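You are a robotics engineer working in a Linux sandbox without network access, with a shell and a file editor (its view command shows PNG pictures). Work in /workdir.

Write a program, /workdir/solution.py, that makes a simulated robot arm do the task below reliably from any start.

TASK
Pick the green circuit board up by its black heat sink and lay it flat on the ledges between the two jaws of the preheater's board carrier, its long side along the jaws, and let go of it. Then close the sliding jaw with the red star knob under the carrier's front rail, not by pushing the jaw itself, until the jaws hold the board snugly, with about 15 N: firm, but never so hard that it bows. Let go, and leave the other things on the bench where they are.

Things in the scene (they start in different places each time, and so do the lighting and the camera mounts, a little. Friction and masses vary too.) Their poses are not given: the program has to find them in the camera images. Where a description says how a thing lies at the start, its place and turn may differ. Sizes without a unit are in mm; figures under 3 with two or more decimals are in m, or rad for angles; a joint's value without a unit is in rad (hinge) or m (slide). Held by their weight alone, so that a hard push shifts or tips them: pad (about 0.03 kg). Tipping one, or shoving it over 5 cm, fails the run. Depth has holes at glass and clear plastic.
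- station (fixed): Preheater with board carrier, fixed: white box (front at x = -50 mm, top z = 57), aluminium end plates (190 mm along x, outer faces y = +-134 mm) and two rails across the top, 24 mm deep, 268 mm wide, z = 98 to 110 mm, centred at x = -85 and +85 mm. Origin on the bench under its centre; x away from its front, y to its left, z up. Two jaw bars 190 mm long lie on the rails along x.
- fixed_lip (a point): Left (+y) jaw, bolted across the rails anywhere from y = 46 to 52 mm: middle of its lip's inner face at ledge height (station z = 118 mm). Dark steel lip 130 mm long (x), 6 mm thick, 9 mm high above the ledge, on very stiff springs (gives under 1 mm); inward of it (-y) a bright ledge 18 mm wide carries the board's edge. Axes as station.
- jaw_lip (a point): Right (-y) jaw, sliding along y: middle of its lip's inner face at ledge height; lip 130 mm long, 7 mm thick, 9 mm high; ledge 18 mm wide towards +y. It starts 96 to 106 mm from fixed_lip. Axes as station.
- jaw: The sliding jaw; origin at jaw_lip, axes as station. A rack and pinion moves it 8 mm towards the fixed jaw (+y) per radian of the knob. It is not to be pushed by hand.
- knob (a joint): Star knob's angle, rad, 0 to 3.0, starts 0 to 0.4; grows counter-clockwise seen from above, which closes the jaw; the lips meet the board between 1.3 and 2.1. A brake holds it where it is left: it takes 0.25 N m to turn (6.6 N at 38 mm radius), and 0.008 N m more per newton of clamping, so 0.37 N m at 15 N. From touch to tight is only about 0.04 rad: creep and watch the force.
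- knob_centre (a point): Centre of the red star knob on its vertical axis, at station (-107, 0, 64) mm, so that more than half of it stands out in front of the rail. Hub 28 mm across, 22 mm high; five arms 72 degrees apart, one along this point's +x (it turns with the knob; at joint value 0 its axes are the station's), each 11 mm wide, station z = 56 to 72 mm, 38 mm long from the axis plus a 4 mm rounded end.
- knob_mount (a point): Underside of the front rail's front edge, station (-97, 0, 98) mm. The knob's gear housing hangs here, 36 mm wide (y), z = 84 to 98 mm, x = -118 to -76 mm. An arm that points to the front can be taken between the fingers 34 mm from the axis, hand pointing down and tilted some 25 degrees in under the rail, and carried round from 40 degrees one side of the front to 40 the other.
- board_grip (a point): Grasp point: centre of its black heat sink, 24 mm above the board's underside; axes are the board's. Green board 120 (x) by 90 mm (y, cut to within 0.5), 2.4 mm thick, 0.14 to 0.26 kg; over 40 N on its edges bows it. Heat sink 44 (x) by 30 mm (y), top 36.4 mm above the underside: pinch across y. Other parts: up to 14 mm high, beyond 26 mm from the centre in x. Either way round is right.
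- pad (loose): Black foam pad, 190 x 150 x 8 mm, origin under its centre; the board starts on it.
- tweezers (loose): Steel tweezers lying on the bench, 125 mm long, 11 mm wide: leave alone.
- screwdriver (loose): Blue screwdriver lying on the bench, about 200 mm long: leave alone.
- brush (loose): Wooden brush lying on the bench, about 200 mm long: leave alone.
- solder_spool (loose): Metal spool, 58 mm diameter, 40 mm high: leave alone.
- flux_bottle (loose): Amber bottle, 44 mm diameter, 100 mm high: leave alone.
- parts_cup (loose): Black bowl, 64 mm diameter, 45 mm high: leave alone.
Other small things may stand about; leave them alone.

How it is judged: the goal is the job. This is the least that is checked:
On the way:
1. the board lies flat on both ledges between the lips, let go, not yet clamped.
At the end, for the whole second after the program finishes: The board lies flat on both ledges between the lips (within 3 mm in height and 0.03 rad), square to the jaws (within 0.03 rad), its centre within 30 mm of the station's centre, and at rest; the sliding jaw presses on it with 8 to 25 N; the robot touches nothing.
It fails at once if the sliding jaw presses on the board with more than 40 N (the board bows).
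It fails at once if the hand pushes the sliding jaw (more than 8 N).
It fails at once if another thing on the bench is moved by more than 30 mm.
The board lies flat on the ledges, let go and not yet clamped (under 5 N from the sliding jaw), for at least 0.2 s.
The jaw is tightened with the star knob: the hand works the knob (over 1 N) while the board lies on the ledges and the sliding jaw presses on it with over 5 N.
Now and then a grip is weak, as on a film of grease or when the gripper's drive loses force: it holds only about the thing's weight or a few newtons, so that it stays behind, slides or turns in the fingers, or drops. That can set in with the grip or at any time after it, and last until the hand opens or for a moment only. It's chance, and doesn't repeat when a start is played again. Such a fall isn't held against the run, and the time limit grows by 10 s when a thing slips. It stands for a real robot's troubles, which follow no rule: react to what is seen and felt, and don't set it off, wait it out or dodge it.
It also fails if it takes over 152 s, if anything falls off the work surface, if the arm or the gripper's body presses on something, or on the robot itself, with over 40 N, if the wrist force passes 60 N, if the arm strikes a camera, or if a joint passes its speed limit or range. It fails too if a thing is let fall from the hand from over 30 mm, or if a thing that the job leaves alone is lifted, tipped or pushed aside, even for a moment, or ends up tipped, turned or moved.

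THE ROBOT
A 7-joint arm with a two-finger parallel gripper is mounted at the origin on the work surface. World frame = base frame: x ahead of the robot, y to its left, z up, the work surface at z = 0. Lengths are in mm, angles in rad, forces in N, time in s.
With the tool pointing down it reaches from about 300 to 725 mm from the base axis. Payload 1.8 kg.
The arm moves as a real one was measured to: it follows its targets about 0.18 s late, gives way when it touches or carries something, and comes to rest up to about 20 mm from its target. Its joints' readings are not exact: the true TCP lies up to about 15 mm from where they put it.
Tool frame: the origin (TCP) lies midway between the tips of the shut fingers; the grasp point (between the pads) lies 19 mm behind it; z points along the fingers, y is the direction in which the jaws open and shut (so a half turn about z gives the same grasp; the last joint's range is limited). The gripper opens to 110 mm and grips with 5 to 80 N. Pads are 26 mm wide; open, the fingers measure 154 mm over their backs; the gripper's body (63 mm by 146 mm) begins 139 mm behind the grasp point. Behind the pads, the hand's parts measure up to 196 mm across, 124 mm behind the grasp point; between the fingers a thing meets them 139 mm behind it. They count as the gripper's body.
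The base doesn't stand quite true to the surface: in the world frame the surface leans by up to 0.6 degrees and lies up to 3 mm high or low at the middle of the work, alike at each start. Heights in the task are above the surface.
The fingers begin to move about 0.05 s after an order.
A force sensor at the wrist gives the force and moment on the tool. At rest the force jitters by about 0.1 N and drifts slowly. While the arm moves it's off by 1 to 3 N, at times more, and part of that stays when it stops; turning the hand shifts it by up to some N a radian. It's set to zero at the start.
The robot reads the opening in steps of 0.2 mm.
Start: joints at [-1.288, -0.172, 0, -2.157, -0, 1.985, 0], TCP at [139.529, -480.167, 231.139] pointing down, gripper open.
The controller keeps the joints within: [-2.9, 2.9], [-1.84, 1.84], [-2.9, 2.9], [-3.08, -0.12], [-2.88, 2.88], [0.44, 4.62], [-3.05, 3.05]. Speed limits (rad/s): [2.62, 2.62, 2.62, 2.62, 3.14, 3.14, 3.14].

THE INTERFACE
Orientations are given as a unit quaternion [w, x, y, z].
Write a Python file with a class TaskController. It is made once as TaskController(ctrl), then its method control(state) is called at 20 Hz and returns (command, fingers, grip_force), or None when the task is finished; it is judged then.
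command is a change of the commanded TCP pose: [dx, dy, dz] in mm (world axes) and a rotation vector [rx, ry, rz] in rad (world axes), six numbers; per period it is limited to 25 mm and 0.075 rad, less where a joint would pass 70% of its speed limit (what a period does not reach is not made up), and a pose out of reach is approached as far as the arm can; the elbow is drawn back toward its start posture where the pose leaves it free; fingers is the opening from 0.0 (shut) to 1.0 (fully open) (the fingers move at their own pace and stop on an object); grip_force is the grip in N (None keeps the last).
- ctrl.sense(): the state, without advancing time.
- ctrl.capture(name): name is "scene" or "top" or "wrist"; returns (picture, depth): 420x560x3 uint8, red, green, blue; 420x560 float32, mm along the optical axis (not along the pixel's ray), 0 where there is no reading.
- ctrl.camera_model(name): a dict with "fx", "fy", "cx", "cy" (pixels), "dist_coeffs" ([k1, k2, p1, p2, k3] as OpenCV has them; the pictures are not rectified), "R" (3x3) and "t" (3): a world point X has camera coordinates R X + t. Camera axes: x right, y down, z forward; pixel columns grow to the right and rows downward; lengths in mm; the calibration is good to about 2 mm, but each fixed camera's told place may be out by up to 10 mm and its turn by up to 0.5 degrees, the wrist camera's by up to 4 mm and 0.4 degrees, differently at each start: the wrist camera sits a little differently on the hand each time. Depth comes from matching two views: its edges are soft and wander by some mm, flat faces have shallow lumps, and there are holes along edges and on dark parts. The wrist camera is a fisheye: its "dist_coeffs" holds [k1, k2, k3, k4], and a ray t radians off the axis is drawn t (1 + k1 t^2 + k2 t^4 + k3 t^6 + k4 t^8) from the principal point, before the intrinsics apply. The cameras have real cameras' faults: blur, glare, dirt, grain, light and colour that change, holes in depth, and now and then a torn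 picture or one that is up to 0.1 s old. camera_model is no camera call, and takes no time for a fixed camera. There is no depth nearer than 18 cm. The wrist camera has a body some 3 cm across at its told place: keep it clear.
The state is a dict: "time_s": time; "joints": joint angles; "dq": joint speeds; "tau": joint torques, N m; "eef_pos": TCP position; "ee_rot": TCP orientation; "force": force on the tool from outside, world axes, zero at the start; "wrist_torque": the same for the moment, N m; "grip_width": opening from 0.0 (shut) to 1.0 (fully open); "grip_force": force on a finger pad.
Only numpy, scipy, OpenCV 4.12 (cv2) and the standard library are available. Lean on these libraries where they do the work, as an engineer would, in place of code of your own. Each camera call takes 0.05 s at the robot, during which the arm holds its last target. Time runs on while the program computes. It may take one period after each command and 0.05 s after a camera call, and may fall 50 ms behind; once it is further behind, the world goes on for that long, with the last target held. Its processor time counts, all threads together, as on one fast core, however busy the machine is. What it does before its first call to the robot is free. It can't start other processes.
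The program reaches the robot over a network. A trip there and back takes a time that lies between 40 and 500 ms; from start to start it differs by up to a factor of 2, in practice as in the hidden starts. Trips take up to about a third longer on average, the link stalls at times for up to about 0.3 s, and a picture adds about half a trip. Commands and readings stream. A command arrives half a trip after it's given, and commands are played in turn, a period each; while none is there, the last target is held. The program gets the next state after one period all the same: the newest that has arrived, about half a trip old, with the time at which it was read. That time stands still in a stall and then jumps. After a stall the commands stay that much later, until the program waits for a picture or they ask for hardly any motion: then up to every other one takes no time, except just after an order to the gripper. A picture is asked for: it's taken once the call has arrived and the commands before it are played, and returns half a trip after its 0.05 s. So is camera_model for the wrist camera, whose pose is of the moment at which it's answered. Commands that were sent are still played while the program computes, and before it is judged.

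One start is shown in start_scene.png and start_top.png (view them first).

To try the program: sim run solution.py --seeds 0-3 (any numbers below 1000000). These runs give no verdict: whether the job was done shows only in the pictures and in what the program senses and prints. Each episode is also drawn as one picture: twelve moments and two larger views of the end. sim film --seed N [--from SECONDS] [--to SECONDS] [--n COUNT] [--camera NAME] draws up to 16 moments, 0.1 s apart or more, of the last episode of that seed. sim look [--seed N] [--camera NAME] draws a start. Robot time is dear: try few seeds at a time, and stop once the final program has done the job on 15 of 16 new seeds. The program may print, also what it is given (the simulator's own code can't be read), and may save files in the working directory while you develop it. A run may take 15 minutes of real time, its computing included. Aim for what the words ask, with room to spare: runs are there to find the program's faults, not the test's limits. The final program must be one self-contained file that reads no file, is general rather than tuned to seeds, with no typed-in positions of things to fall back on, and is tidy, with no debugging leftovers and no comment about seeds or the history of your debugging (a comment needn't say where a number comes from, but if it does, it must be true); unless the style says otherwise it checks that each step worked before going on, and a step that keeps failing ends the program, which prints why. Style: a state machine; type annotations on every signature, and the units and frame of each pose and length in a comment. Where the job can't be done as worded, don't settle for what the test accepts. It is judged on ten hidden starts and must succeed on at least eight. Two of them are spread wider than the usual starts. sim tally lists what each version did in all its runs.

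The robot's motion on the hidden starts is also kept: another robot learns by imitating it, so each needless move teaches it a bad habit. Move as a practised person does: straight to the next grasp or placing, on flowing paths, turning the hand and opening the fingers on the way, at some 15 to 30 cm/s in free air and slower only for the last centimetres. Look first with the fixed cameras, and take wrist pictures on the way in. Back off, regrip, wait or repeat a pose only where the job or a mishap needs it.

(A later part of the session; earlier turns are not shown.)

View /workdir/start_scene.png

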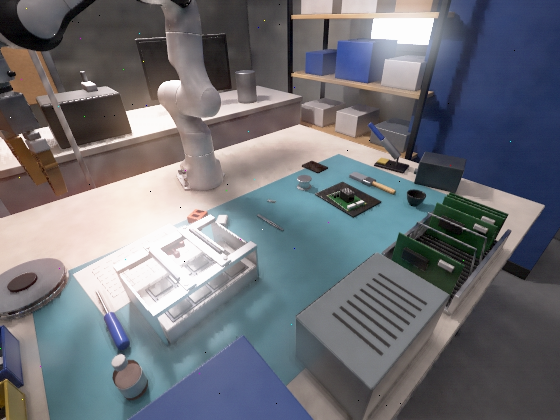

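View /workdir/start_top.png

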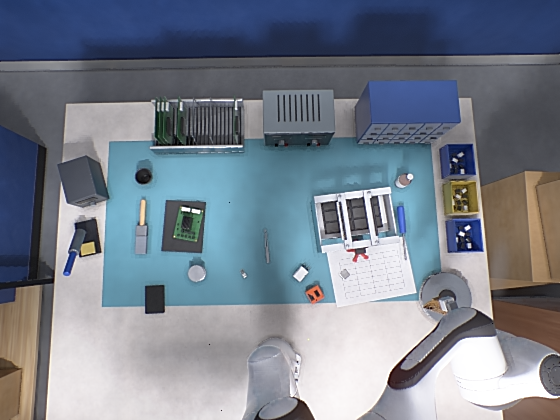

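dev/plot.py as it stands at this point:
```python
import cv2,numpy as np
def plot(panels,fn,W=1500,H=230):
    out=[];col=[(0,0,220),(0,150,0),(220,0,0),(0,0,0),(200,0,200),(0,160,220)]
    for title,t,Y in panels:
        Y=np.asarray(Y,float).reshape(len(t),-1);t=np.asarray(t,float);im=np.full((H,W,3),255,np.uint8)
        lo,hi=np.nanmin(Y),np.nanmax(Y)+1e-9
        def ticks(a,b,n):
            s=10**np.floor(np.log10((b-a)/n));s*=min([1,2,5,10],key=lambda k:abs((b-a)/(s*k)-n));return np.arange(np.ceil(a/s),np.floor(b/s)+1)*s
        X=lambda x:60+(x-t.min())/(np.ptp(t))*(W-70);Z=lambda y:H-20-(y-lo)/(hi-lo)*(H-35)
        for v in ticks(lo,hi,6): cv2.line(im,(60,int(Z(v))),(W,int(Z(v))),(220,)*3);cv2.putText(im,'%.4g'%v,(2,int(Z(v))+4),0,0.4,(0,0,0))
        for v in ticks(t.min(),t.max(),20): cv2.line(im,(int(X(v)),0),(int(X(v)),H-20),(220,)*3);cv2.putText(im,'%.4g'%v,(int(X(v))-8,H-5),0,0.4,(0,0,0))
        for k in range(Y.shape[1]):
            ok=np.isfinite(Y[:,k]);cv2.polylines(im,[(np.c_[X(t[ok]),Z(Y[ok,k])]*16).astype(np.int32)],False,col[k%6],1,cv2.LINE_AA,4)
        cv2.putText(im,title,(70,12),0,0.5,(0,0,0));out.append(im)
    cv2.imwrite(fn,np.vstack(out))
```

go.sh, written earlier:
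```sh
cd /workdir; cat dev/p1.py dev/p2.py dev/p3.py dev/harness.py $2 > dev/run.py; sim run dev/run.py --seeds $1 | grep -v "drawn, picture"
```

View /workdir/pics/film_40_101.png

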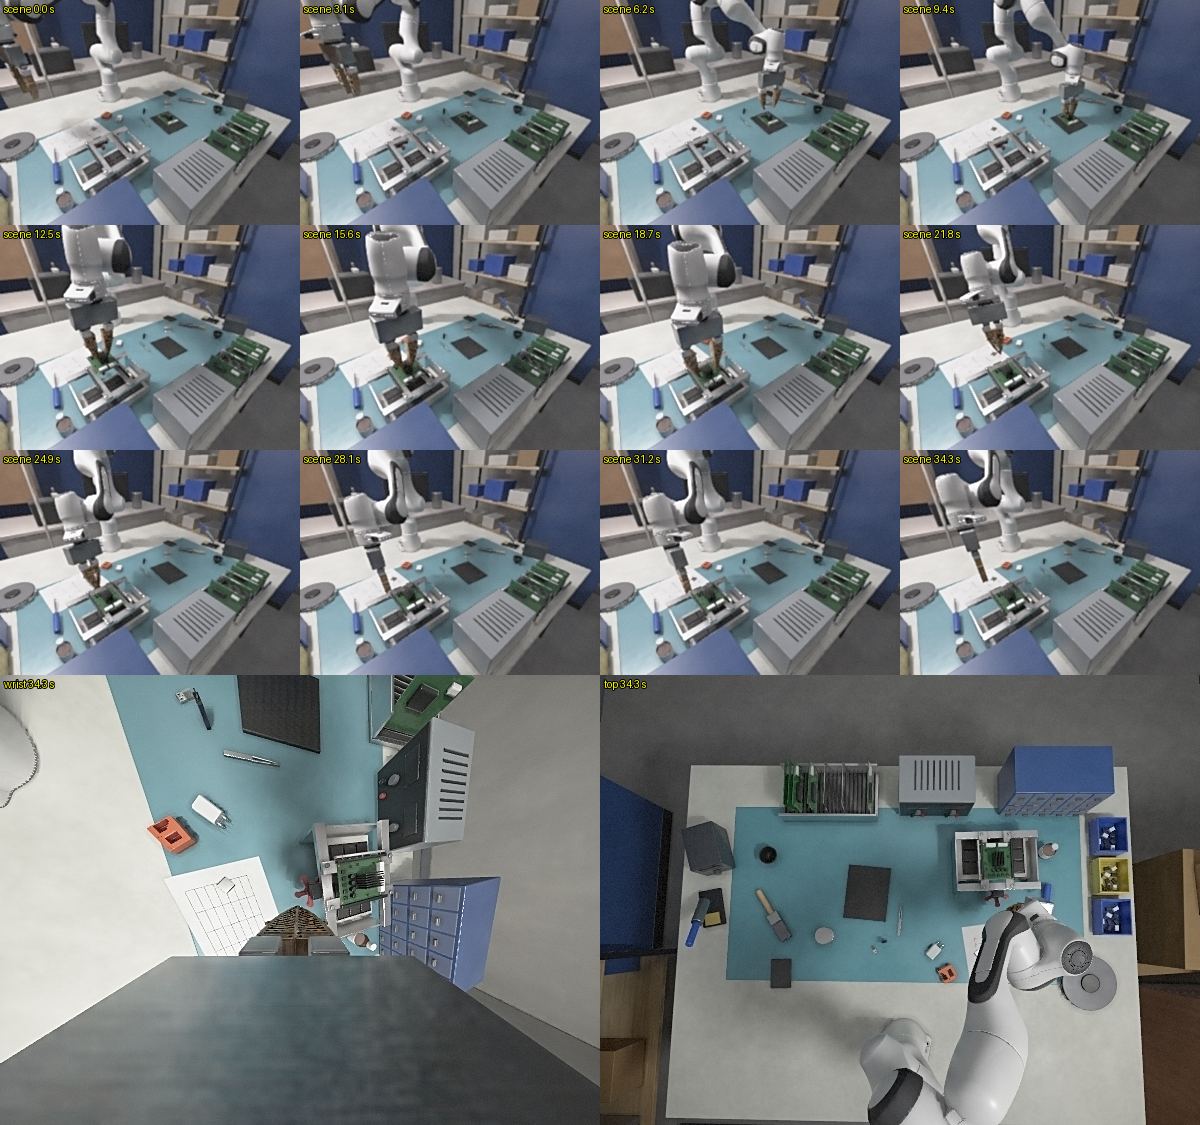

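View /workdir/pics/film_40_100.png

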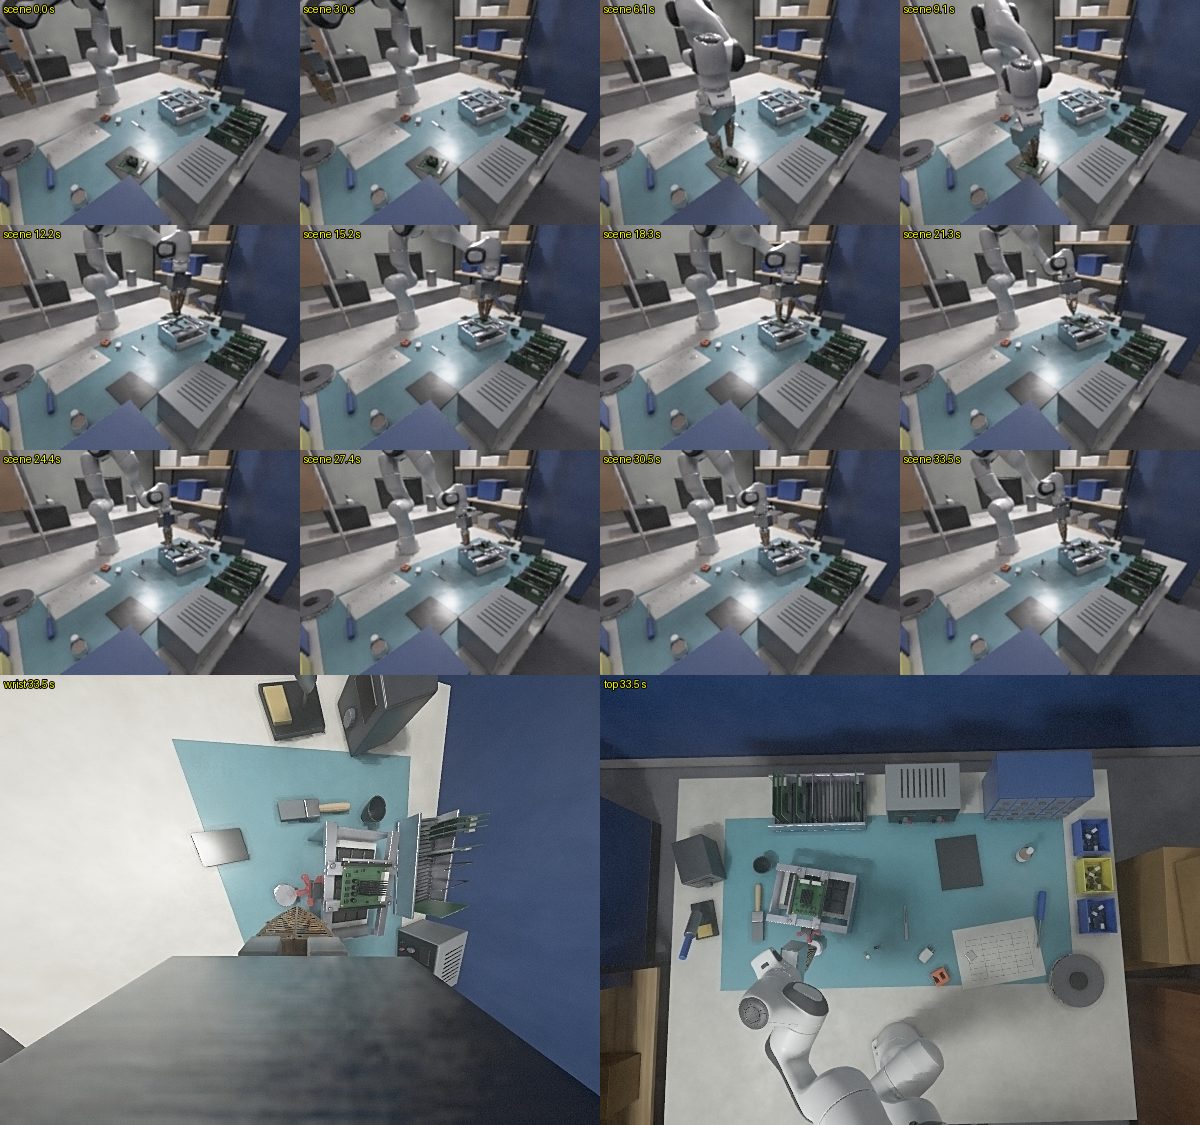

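```bash
cd /workdir && cat dev/tq.py dev/harness.py dev/go.sh; grep -h "clamping about" /tmp/bash_jobs.*/*/stdout | head -50
```

```text
import sys;sys.path.insert(0,'dev')
from rv import *;from plot import plot
cols=[];ims=[]
for id in sys.argv[1:]:
    d=pickle.load(open('data/run_%s.pkl'%id,'rb'));tr=[(l['st']['time_s'],l['trace']) for l in d['log'] if l['trace']]
    t=np.array([a for a,b in tr]);T=np.array([b for a,b in tr]);m=T[:,2]>.15
    plot([(id+' torque,free vs t',t,T[:,[2,9]])],'pics/t1.png',W=640,H=210);plot([('torque vs bearing-meet',(T[:,0]-T[:,8])[m],T[m,2])],'pics/t2.png',W=700,H=210);plot([('ft fr fz dr dz',t,np.clip(T[:,3:8],-8,15))],'pics/t3.png',W=560,H=210)
    cols.append(np.hstack([cv2.imread('pics/t%d.png'%i) for i in(1,2,3)]))
    p=d['pics'][-1];lens=Lens(d['models']['wrist'],(420,560));v,_,_=mkview(d,p,lens);S=Station(**p['pre']['station'])
    s=fit_station(v,replace(S,frame=find_station(v,around(S.frame,45,.1))),False) or S
    c=v.project(apply(s.frame,[(-20,0,118)]))[0].astype(int);ims.append(cv2.resize(cv2.getRectSubPix(p['im'],(150,150),tuple(map(float,c)))[...,::-1],None,fx=4,fy=4,interpolation=cv2.INTER_CUBIC))
cv2.imwrite('pics/b.png',np.vstack(cols));ims+=[ims[0]*0]*(-len(ims)%3);cv2.imwrite('pics/a.png',np.vstack([np.hstack(ims[i:i+3]) for i in range(0,len(ims),3)]))


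DEBUG = {}
np.set_printoptions(precision=3, suppress=True, linewidth=170)
def d6(T): return np.r_[T[:3,3],Rotation.from_matrix(T[:3,:3]).as_rotvec()]
import pickle as _p, traceback as _tb
_Base = TaskController
class _Ctrl:
    def __init__(s, c, o): s.c = c; s.o = o
    def sense(s): return s.c.sense()
    def camera_model(s, n):
        m = s.c.camera_model(n); s.o.models[n] = m; return m
    def capture(s, n):
        r = s.c.capture(n); s.o.pics.append(dict(name=n, im=r[0], dp=r[1], st=s.c.sense(), tag=s.o.tag, pre={k: getattr(s.o, k) for k in ('station', 'board', 'held')}, skew=s.o.arm.skew)); return r
class TaskController(_Base):
    def __init__(s, c):
        s.log = []; s.pics = []; s.models = {}; s.tag = ''; s.trace = None
        super().__init__(_Ctrl(c, s))
    def say(s, m):
        if m.isupper(): s.tag = m
        super().say(m)
    def control(s, st):
        try: r = super().control(st)
        except Exception: print(_tb.format_exc()); r = None
        a = s.arm
        g = getattr(s, 'gauge', None)
        if g is not None and s.tag == 'TURN_KNOB' and s.trace is None:
            ft = g.free_torque if not hasattr(g, 'ft') else g.ft; g.ft = ft; g.update(a); s.trace = (g.bearing, np.nan, g.torques[-1], *DEBUG['push'], s.meeting, ft, 0, 0)
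            s.peak = max(getattr(s, 'peak', 0), (g.torque - ft) / .008)
        s.log.append(dict(st=st, goal=a.goal, target=a.target, pose=a.pose, offset=a.offset, skew=a.skew, tag=s.tag, trace=s.trace, opening=s.opening)); s.trace = None
        if r is None:
            for p in s.pics: p['pre']['station'] = vars(p['pre']['station'])
            name = '%d' % abs(s.models['top']['t'][2] * 100 % 100000)
            print('id', name, 'lag %.2f' % a.lag, 'peak clamp %.1f' % getattr(s, 'peak', 0), 'skew', a.skew, 'min grip force in carry', min([l['st']['grip_force'] for l in s.log if l['tag'] in ('CARRY','SEAT')] or [0]))
            _p.dump(dict(log=s.log, pics=s.pics, models=s.models, mount=s.mount, lag=a.lag), open('/workdir/data/run_%s.pkl' % name, 'wb'))
        return r
cd /workdir; cat dev/p1.py dev/p2.py dev/p3.py dev/harness.py $2 > dev/run.py; sim run dev/run.py --seeds $1 | grep -v "drawn, picture"
```

```bash
cd /workdir && cat > dev/tq2.py <<'E'
import sys;sys.path.insert(0,'dev')
import pickle,glob,numpy as np,cv2
from plot import plot
rows=[]
for f in sorted(glob.glob('data/run_*.pkl')):
    d=pickle.load(open(f,'rb'));tr=[(l['st']['time_s'],l['trace'],np.linalg.norm(l['st']['force'])) for l in d['log'] if l['trace']]
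    if not tr: continue
    T=np.array([b for a,b,c in tr]);F=np.array([c for a,b,c in tr]);i=np.argmax(T[:,2]);m=T[:,2]>.15
    print(f,'end-meet %+.2f bearing %.2f free %.3f peak %.3f  |F| %.1f ft fr fz'%(T[i,0]-T[i,8],T[i,0],T[i,9],T[i,2],F.max()),T[i,3:6].round(1))
    plot([(f[9:14]+' torque vs bearing-meet',(T[:,0]-T[:,8])[m],T[m,2])],'pics/t2.png',W=600,H=230);rows.append(cv2.imread('pics/t2.png'))
rows+=[rows[0]*0]*(-len(rows)%3)
cv2.imwrite('pics/b.png',np.vstack([np.hstack(rows[i:i+3]) for i in range(0,len(rows),3)]))
E
python3 dev/tq2.py
```

View /workdir/pics/b.png

```text
data/run_19219.pkl end-meet +0.21 bearing 0.89 free 0.240 peak 0.389  |F| 13.2 ft fr fz [12.3 -2.1 -3.7]
data/run_19755.pkl end-meet +0.04 bearing 1.50 free 0.250 peak 0.452  |F| 13.7 ft fr fz [13.7 -0.1 -0.1]
data/run_19795.pkl end-meet +0.12 bearing 1.01 free 0.259 peak 0.399  |F| 13.4 ft fr fz [12.5 -1.6 -4.3]
data/run_19896.pkl end-meet +0.19 bearing 1.51 free 0.277 peak 0.429  |F| 13.9 ft fr fz [13.5 -2.1 -2.2]
data/run_20264.pkl end-meet +0.10 bearing 1.05 free 0.260 peak 0.385  |F| 13.7 ft fr fz [12.5 -3.5 -4.5]
data/run_20932.pkl end-meet +0.12 bearing 1.10 free 0.240 peak 0.375  |F| 12.2 ft fr fz [11.8 -1.8 -3.4]
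data/run_20967.pkl end-meet +0.18 bearing 1.53 free 0.268 peak 0.373  |F| 12.6 ft fr fz [12.  -2.9 -1.8]
data/run_21045.pkl end-meet +0.16 bearing 1.15 free 0.268 peak 0.401  |F| 15.5 ft fr fz [13.4 -5.2 -5.6]
data/run_21142.pkl end-meet +0.10 bearing 1.44 free 0.266 peak 0.403  |F| 12.5 ft fr fz [12.1  0.3 -3.3]
data/run_21351.pkl end-meet +0.21 bearing 1.09 free 0.246 peak 0.393  |F| 12.9 ft fr fz [12.2 -1.3 -4.6]
data/run_22552.pkl end-meet +0.09 bearing 1.39 free 0.238 peak 0.372  |F| 12.5 ft fr fz [12.  -3.2 -1.8]
```

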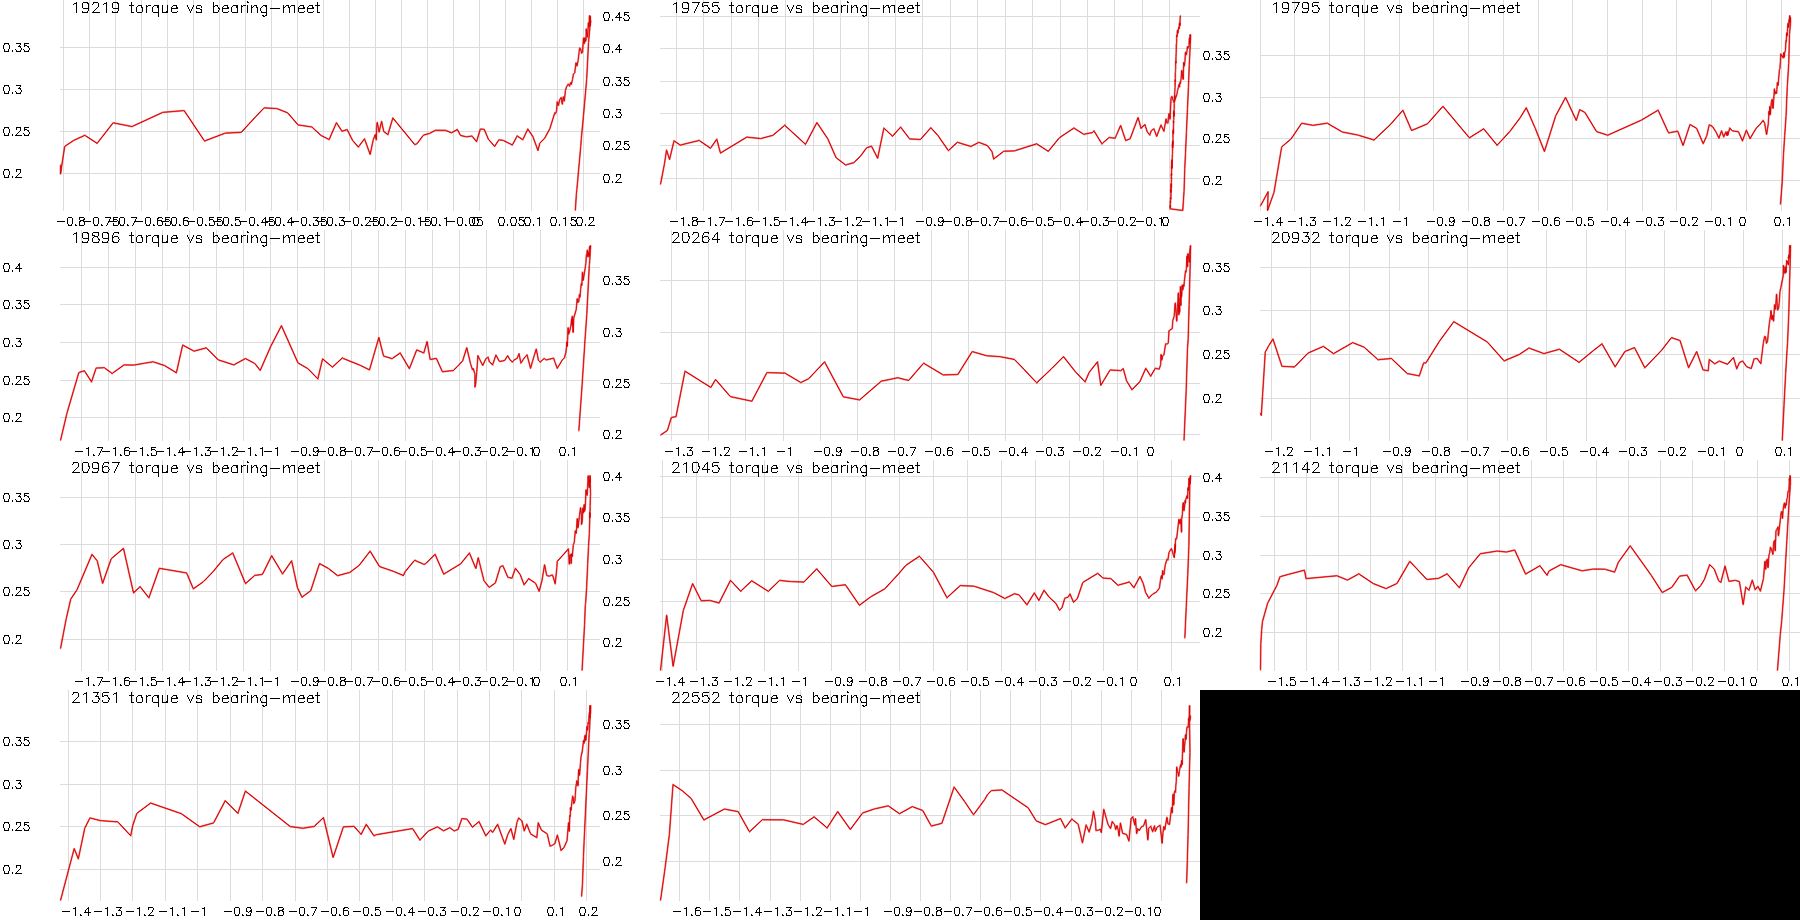

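```bash
cd /workdir && sim run solution.py --seeds 104-109 | grep -v "s  \(SURVEY\|RELEASE\|REACH_BEHIND_ARM\)$"
```

```text
seed 104: ran (32.35 s, 0.67 s of it while the program computed)
  peaks (forces smoothed over 0.04 s; joint_speed as a share of its limit): {'wrist_N': 12.69, 'joint_speed': 0.41}
  printed:
       1.2 s  APPROACH
       5.1 s  GRASP
       7.8 s  CARRY
      12.0 s  SEAT
      16.9 s  GO_TO_KNOB
      21.8 s  TURN_KNOB
      28.0 s  clamping about 13 N, +0.21 rad from where the lips were expected to meet the board
      29.4 s  CHECK
      30.7 s  done
seed 105: ran (29.02 s, 0.68 s of it while the program computed)
  peaks (forces smoothed over 0.04 s; joint_speed as a share of its limit): {'wrist_N': 13.72, 'joint_speed': 0.43}
  printed:
       0.8 s  APPROACH
       4.2 s  GRASP
       6.4 s  CARRY
      10.6 s  SEAT
      14.8 s  GO_TO_KNOB
      19.3 s  TURN_KNOB
      24.9 s  clamping about 13 N, +0.08 rad from where the lips were expected to meet the board
      26.3 s  CHECK
      27.5 s  done
seed 106: ran (32.31 s, 0.85 s of it while the program computed)
  peaks (forces smoothed over 0.04 s; joint_speed as a share of its limit): {'wrist_N': 15.72, 'joint_speed': 0.44}
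  printed:
       1.6 s  APPROACH
       6.8 s  GRASP
       9.4 s  CARRY
      13.0 s  SEAT
      17.6 s  GO_TO_KNOB
      22.6 s  TURN_KNOB
      27.9 s  clamping about 13 N, +0.09 rad from where the lips were expected to meet the board
      29.3 s  CHECK
      30.7 s  done
seed 107: ran (30.13 s, 0.62 s of it while the program computed)
  peaks (forces smoothed over 0.04 s; joint_speed as a share of its limit): {'wrist_N': 12.09, 'joint_speed': 0.43}
  printed:
       1.1 s  APPROACH
       4.8 s  GRASP
       7.2 s  CARRY
      11.0 s  SEAT
      15.5 s  GO_TO_KNOB
      20.0 s  TURN_KNOB
      25.9 s  clamping about 13 N, +0.08 rad from where the lips were expected to meet the board
      27.4 s  CHECK
      28.5 s  done
seed 108: ran (34.53 s, 0.49 s of it while the program computed)
  peaks (forces smoothed over 0.04 s; joint_speed as a share of its limit): {'wrist_N': 14.8, 'joint_speed': 0.34}
  printed:
       1.3 s  APPROACH
       5.5 s  GRASP
       8.2 s  CARRY
      12.1 s  SEAT
      16.8 s  GO_TO_KNOB
      21.8 s  TURN_KNOB
      30.1 s  clamping about 13 N, +0.04 rad from where the lips were expected to meet the board
      31.5 s  CHECK
      32.9 s  done
seed 109: ran (34.97 s, 0.6 s of it while the program computed)
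  peaks (forces smoothed over 0.04 s; joint_speed as a share of its limit): {'wrist_N': 12.65, 'joint_speed': 0.43}
  printed:
       1.5 s  APPROACH
       6.7 s  GRASP
       9.3 s  CARRY
      14.2 s  SEAT
      18.8 s  GO_TO_KNOB
      24.0 s  TURN_KNOB
      30.4 s  clamping about 13 N, +0.05 rad from where the lips were expected to meet the board
      31.8 s  CHECK
      33.4 s  done
seed 104 drawn, picture: /workdir/pics/film_46_104.png
seed 105 drawn, picture: /workdir/pics/film_46_105.png
seed 106 drawn, picture: /workdir/pics/film_46_106.png
seed 107 drawn, picture: /workdir/pics/film_46_107.png
seed 108 drawn, picture: /workdir/pics/film_46_108.png
seed 109 drawn, picture: /workdir/pics/film_46_109.png
6 run
```

```bash
cd /workdir && sim run solution.py --seeds 110-115 | grep -v "s  \(SURVEY\|RELEASE\|REACH_BEHIND_ARM\)$"; sim tally | tail -3
```

```text
seed 110: ran (31.07 s, 0.73 s of it while the program computed)
  peaks (forces smoothed over 0.04 s; joint_speed as a share of its limit): {'wrist_N': 11.8, 'joint_speed': 0.48}
  printed:
       1.2 s  APPROACH
       6.4 s  GRASP
       8.9 s  CARRY
      12.5 s  SEAT
      16.8 s  GO_TO_KNOB
      21.2 s  TURN_KNOB
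      26.8 s  clamping about 13 N, +0.07 rad from where the lips were expected to meet the board
      28.2 s  CHECK
      29.5 s  done
seed 111: ran (32.45 s, 0.65 s of it while the program computed)
  peaks (forces smoothed over 0.04 s; joint_speed as a share of its limit): {'wrist_N': 16.64, 'joint_speed': 0.36}
  printed:
       1.4 s  APPROACH
       5.5 s  GRASP
       8.1 s  CARRY
      12.2 s  SEAT
      16.6 s  GO_TO_KNOB
      21.6 s  TURN_KNOB
      28.1 s  clamping about 13 N, +0.12 rad from where the lips were expected to meet the board
      29.5 s  CHECK
      30.8 s  done
seed 112: ran (30.12 s, 0.83 s of it while the program computed)
  peaks (forces smoothed over 0.04 s; joint_speed as a share of its limit): {'wrist_N': 13.55, 'joint_speed': 0.39}
  printed:
       1.2 s  APPROACH
       5.0 s  GRASP
       7.6 s  CARRY
      11.1 s  SEAT
      15.4 s  GO_TO_KNOB
      20.2 s  TURN_KNOB
      25.8 s  clamping about 13 N, +0.11 rad from where the lips were expected to meet the board
      27.2 s  CHECK
      28.5 s  done
seed 113: ran (35.29 s, 0.96 s of it while the program computed)
  peaks (forces smoothed over 0.04 s; joint_speed as a share of its limit): {'wrist_N': 12.87, 'joint_speed': 0.38}
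  printed:
       1.3 s  APPROACH
       5.6 s  GRASP
       8.1 s  CARRY
      11.6 s  SEAT
      16.3 s  GO_TO_KNOB
      21.6 s  TURN_KNOB
      30.9 s  clamping about 13 N, +0.19 rad from where the lips were expected to meet the board
      32.3 s  CHECK
      33.7 s  done
seed 114: ran (30.22 s, 0.44 s of it while the program computed)
  peaks (forces smoothed over 0.04 s; joint_speed as a share of its limit): {'wrist_N': 12.06, 'joint_speed': 0.47}
  printed:
       0.9 s  APPROACH
       5.7 s  GRASP
       8.1 s  CARRY
      11.8 s  SEAT
      15.9 s  GO_TO_KNOB
      20.4 s  TURN_KNOB
      26.0 s  clamping about 13 N, +0.13 rad from where the lips were expected to meet the board
      27.4 s  CHECK
      28.7 s  done
seed 115: ran (29.98 s, 0.52 s of it while the program computed)
  peaks (forces smoothed over 0.04 s; joint_speed as a share of its limit): {'wrist_N': 13.53, 'joint_speed': 0.48}
  printed:
       1.1 s  APPROACH
       5.9 s  GRASP
       8.6 s  CARRY
      12.0 s  SEAT
      16.5 s  GO_TO_KNOB
      21.1 s  TURN_KNOB
      25.7 s  clamping about 13 N, +0.08 rad from where the lips were expected to meet the board
      27.1 s  CHECK
      28.4 s  done
seed 110 drawn, picture: /workdir/pics/film_52_110.png
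seed 111 drawn, picture: /workdir/pics/film_52_111.png
seed 112 drawn, picture: /workdir/pics/film_52_112.png
seed 113 drawn, picture: /workdir/pics/film_52_113.png
seed 114 drawn, picture: /workdir/pics/film_52_114.png
seed 115 drawn, picture: /workdir/pics/film_52_115.png
6 run
version 12, dev/run.py: 1 runs, on seeds 18; peak wrist force 13 N, highest fall 4 mm, largest shift of a thing to be left alone 4 mm
version 13, dev/run.py: 1 runs, on seeds 19; peak wrist force 14 N, highest fall 0 mm, largest shift of a thing to be left alone 1 mm
version 14, solution.py as it stands: 16 runs, on seeds 100-115; peak wrist force 17 N, highest fall 0 mm, largest shift of a thing to be left alone 2 mm
```

```bash
cd /workdir && python3 - <<'E'
import cv2,glob,numpy as np
ims=[]
for s in range(100,116):
    im=cv2.imread(glob.glob('pics/film_*_%d.png'%s)[0])[675:,:600]
    c=cv2.resize(im[125:285,260:440],None,fx=2.6,fy=2.6,interpolation=cv2.INTER_CUBIC);cv2.putText(c,str(s),(5,25),0,.8,(0,0,255),2);ims.append(c)
cv2.imwrite('pics/a.png',np.vstack([np.hstack(ims[i:i+4]) for i in range(0,16,4)]))
E
cat solution.py > dev/run.py; cat >> dev/run.py <<'E'

_G = KnobGauge; _L = []
class KnobGauge(_G):
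    def __init__(s, *a): super().__init__(*a); _L.append(s); s.rows = []
    def update(s, arm):
        super().update(arm); o, c = knob_axes(s.bearing); p = (s.no_load - arm.force) @ s.frame[:3, :3]
        s.rows.append((arm.state['time_s'], s.bearing, s.torques[-1], p @ c, p @ o, p[2]))
_B = TaskController
class TaskController(_B):
    def leave_knob(s, b):
        g = _L[-1]; print('free', g.free_torque)
        for c in super().leave_knob(b):
            yield c
            g.update(s.arm)
        np.save('/workdir/data/k111.npy', np.array(g.rows))
E
sim run dev/run.py --seeds 111 | grep -v "s  [A-Z_]*$"; python3 -c "
import numpy as np;np.set_printoptions(precision=3,suppress=True);print(np.load('data/k111.npy')[::4])"
```

View /workdir/pics/a.png

```text
seed 111: ran (31.87 s, 0.47 s of it while the program computed)
  peaks (forces smoothed over 0.04 s; joint_speed as a share of its limit): {'wrist_N': 16.43, 'joint_speed': 0.36}
  printed:
      27.5 s  clamping about 13 N, +0.12 rad from where the lips were expected to meet the board
    free 0.2662747036085453
      30.2 s  done
seed 111 drawn, picture: /workdir/pics/film_53_111.png
1 run
[[21.058 -0.446 -0.001 -0.009 -0.029  0.693]
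 [21.242 -0.553  0.012  0.325  0.164 -0.365]
 [21.458 -0.549  0.     0.037 -0.134  0.112]
 [21.575 -0.544  0.004  0.168 -0.235 -0.025]
 [21.867 -0.518  0.008  0.221  0.066  0.1  ]
 [22.058 -0.343  0.168  5.285 -0.902 -0.894]
 [22.242 -0.301  0.197  6.315 -1.575 -0.531]
 [22.417 -0.228  0.268  8.53  -1.812 -0.26 ]
 [22.642 -0.077  0.241  7.945 -2.856 -2.03 ]
 [22.833  0.082  0.28   9.301 -3.546 -1.741]
 [23.042  0.278  0.292  9.634 -3.488 -3.026]
 [23.267  0.473  0.257  8.306 -2.254 -1.267]
 [23.367  0.541  0.261  8.58  -2.948 -2.179]
 [23.592  0.689  0.266  8.541 -2.092 -1.997]
 [23.808  0.793  0.29   9.238 -1.964 -2.247]
 [23.983  0.848  0.268  8.51  -1.655 -1.946]
 [24.142  0.903  0.275  8.731 -1.752 -2.784]
 [24.442  0.951  0.268  8.493 -1.616 -2.6  ]
 [24.633  0.957  0.266  8.498 -1.866 -2.396]
 [24.867  0.983  0.238  7.709 -2.193 -2.381]
 [25.05   1.007  0.253  8.182 -2.22  -2.97 ]
 [25.25   1.027  0.284  9.184 -2.553 -3.093]
 [25.425  1.035  0.284  9.274 -2.892 -3.673]
 [25.65   1.045  0.29   9.655 -3.878 -4.671]
 [25.808  1.051  0.305 10.075 -3.65  -4.544]
 [26.042  1.06   0.325 10.8   -4.236 -5.108]
 [26.183  1.064  0.323 10.883 -4.828 -5.633]
 [26.425  1.065  0.341 11.362 -4.519 -5.344]
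 [26.617  1.066  0.333 11.222 -5.036 -5.656]
 [26.775  1.067  0.329 11.222 -5.573 -5.781]
 [27.05   1.075  0.334 11.348 -5.406 -5.808]
 [27.258  1.086  0.36  12.087 -5.135 -5.938]
 [27.458  1.097  0.388 12.99  -5.395 -5.751]
 [27.575  1.103  0.401 13.36  -5.353 -5.966]
 [27.775  1.113  0.424 14.058 -5.379 -6.172]
 [28.058  1.117  0.44  14.593 -5.537 -6.032]
 [28.2    1.115  0.392 13.134 -5.479 -6.009]
 [28.45   1.097  0.184  6.338 -3.378 -4.718]
 [28.658  1.046 -0.012 -0.245 -0.571  0.018]
 [28.85   0.873 -0.009 -0.326  0.21   0.335]]
```

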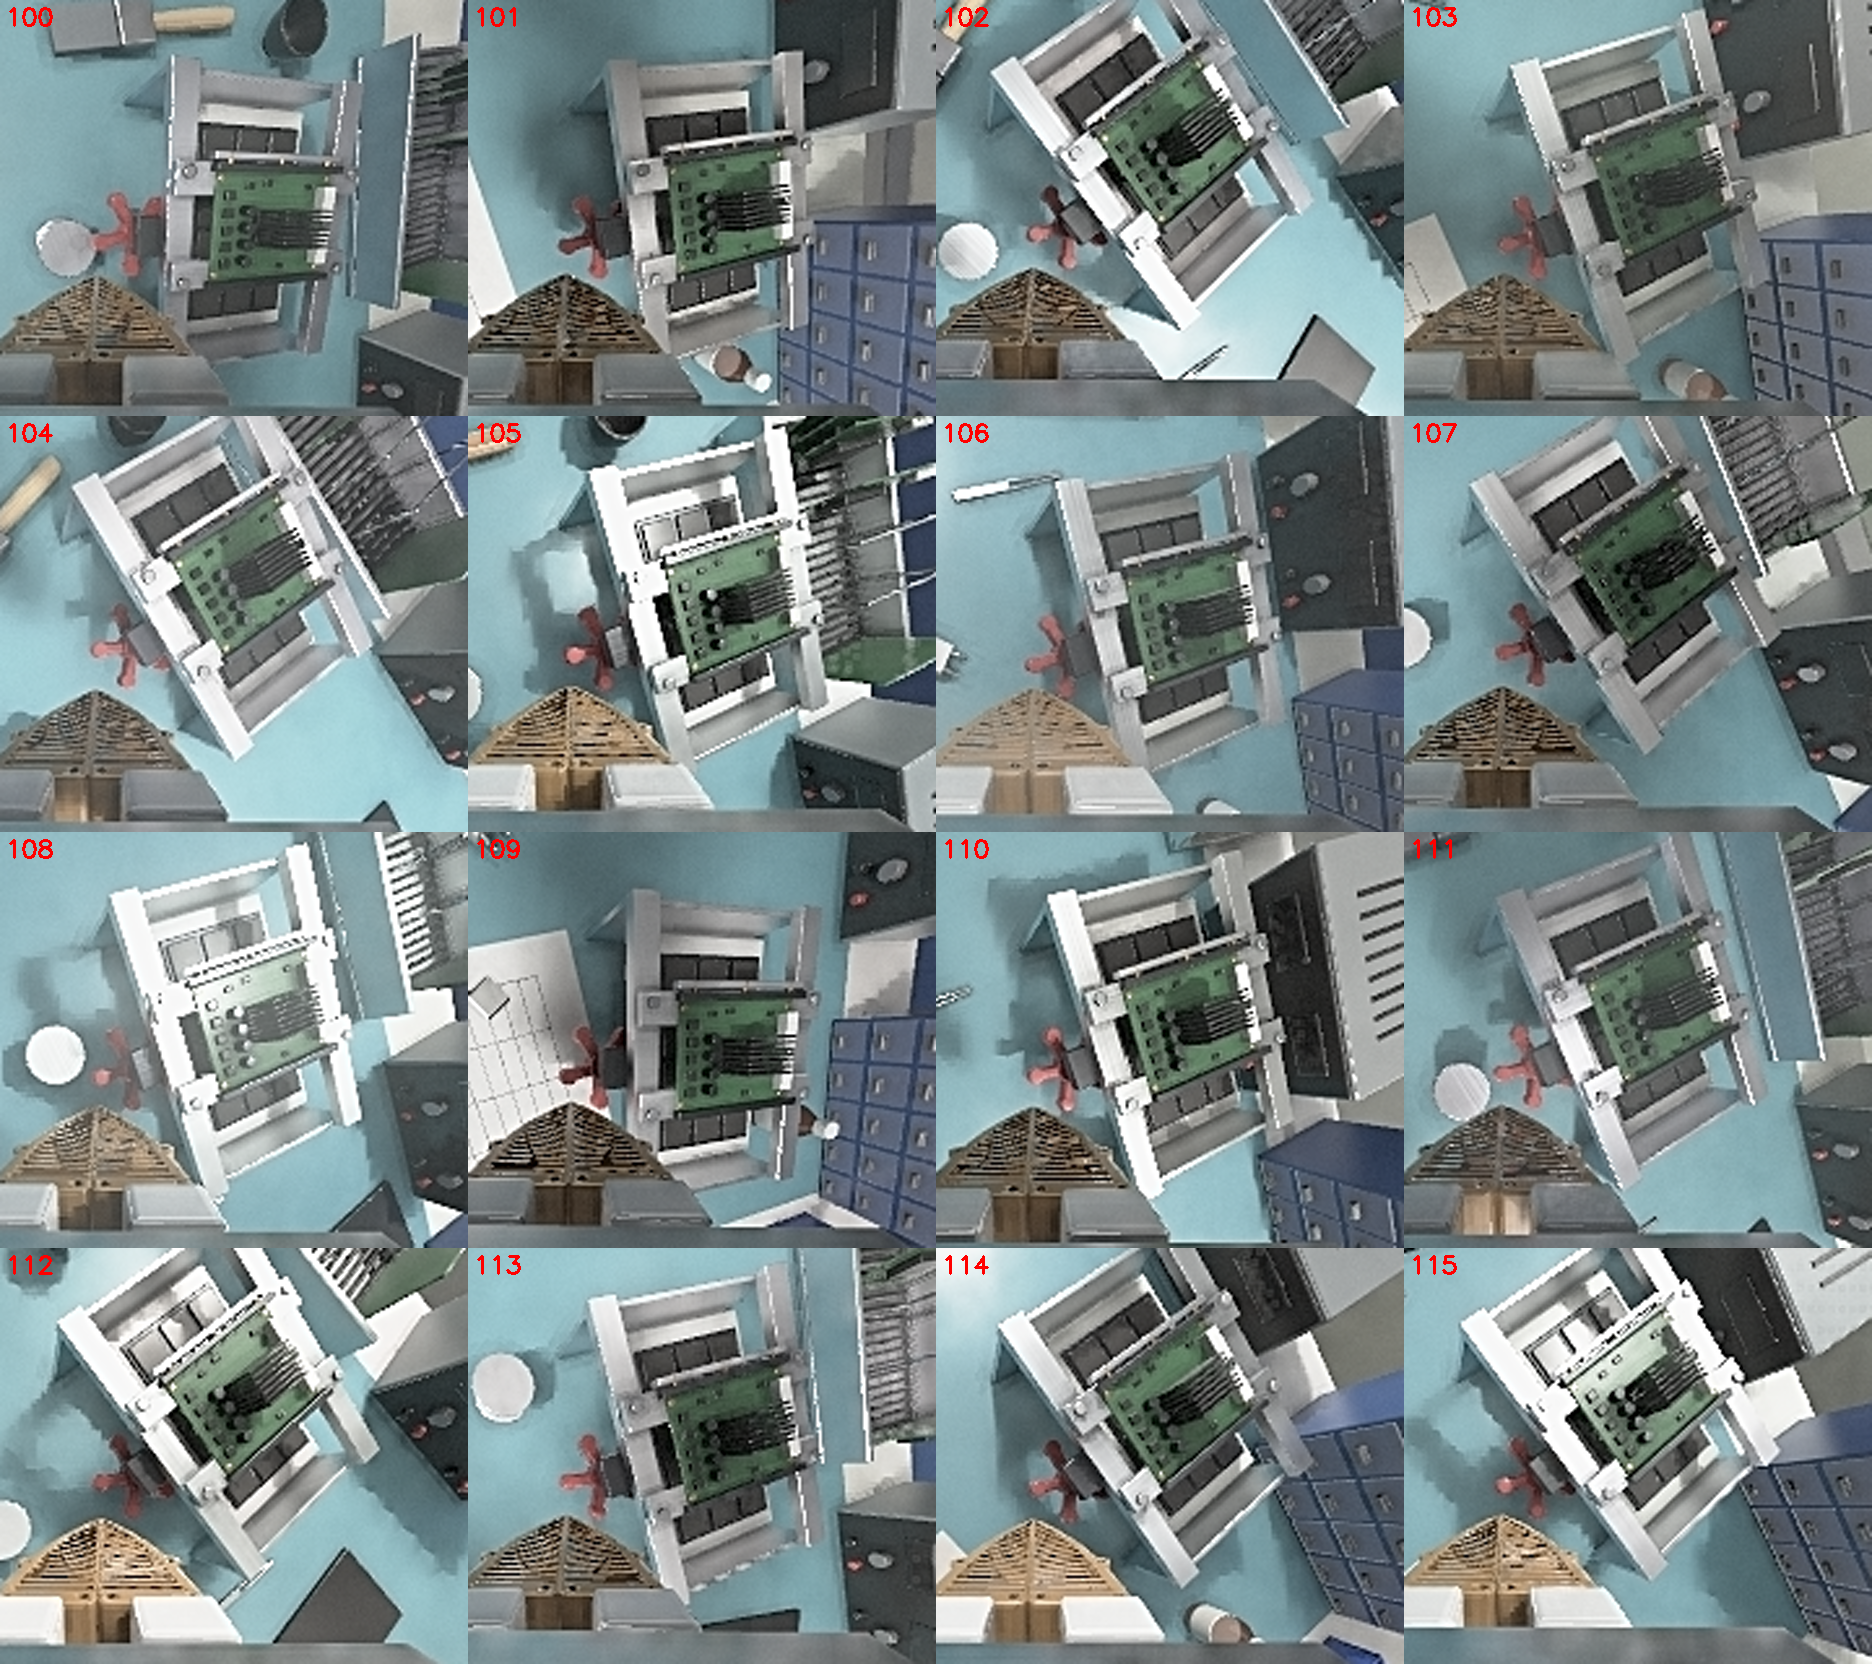

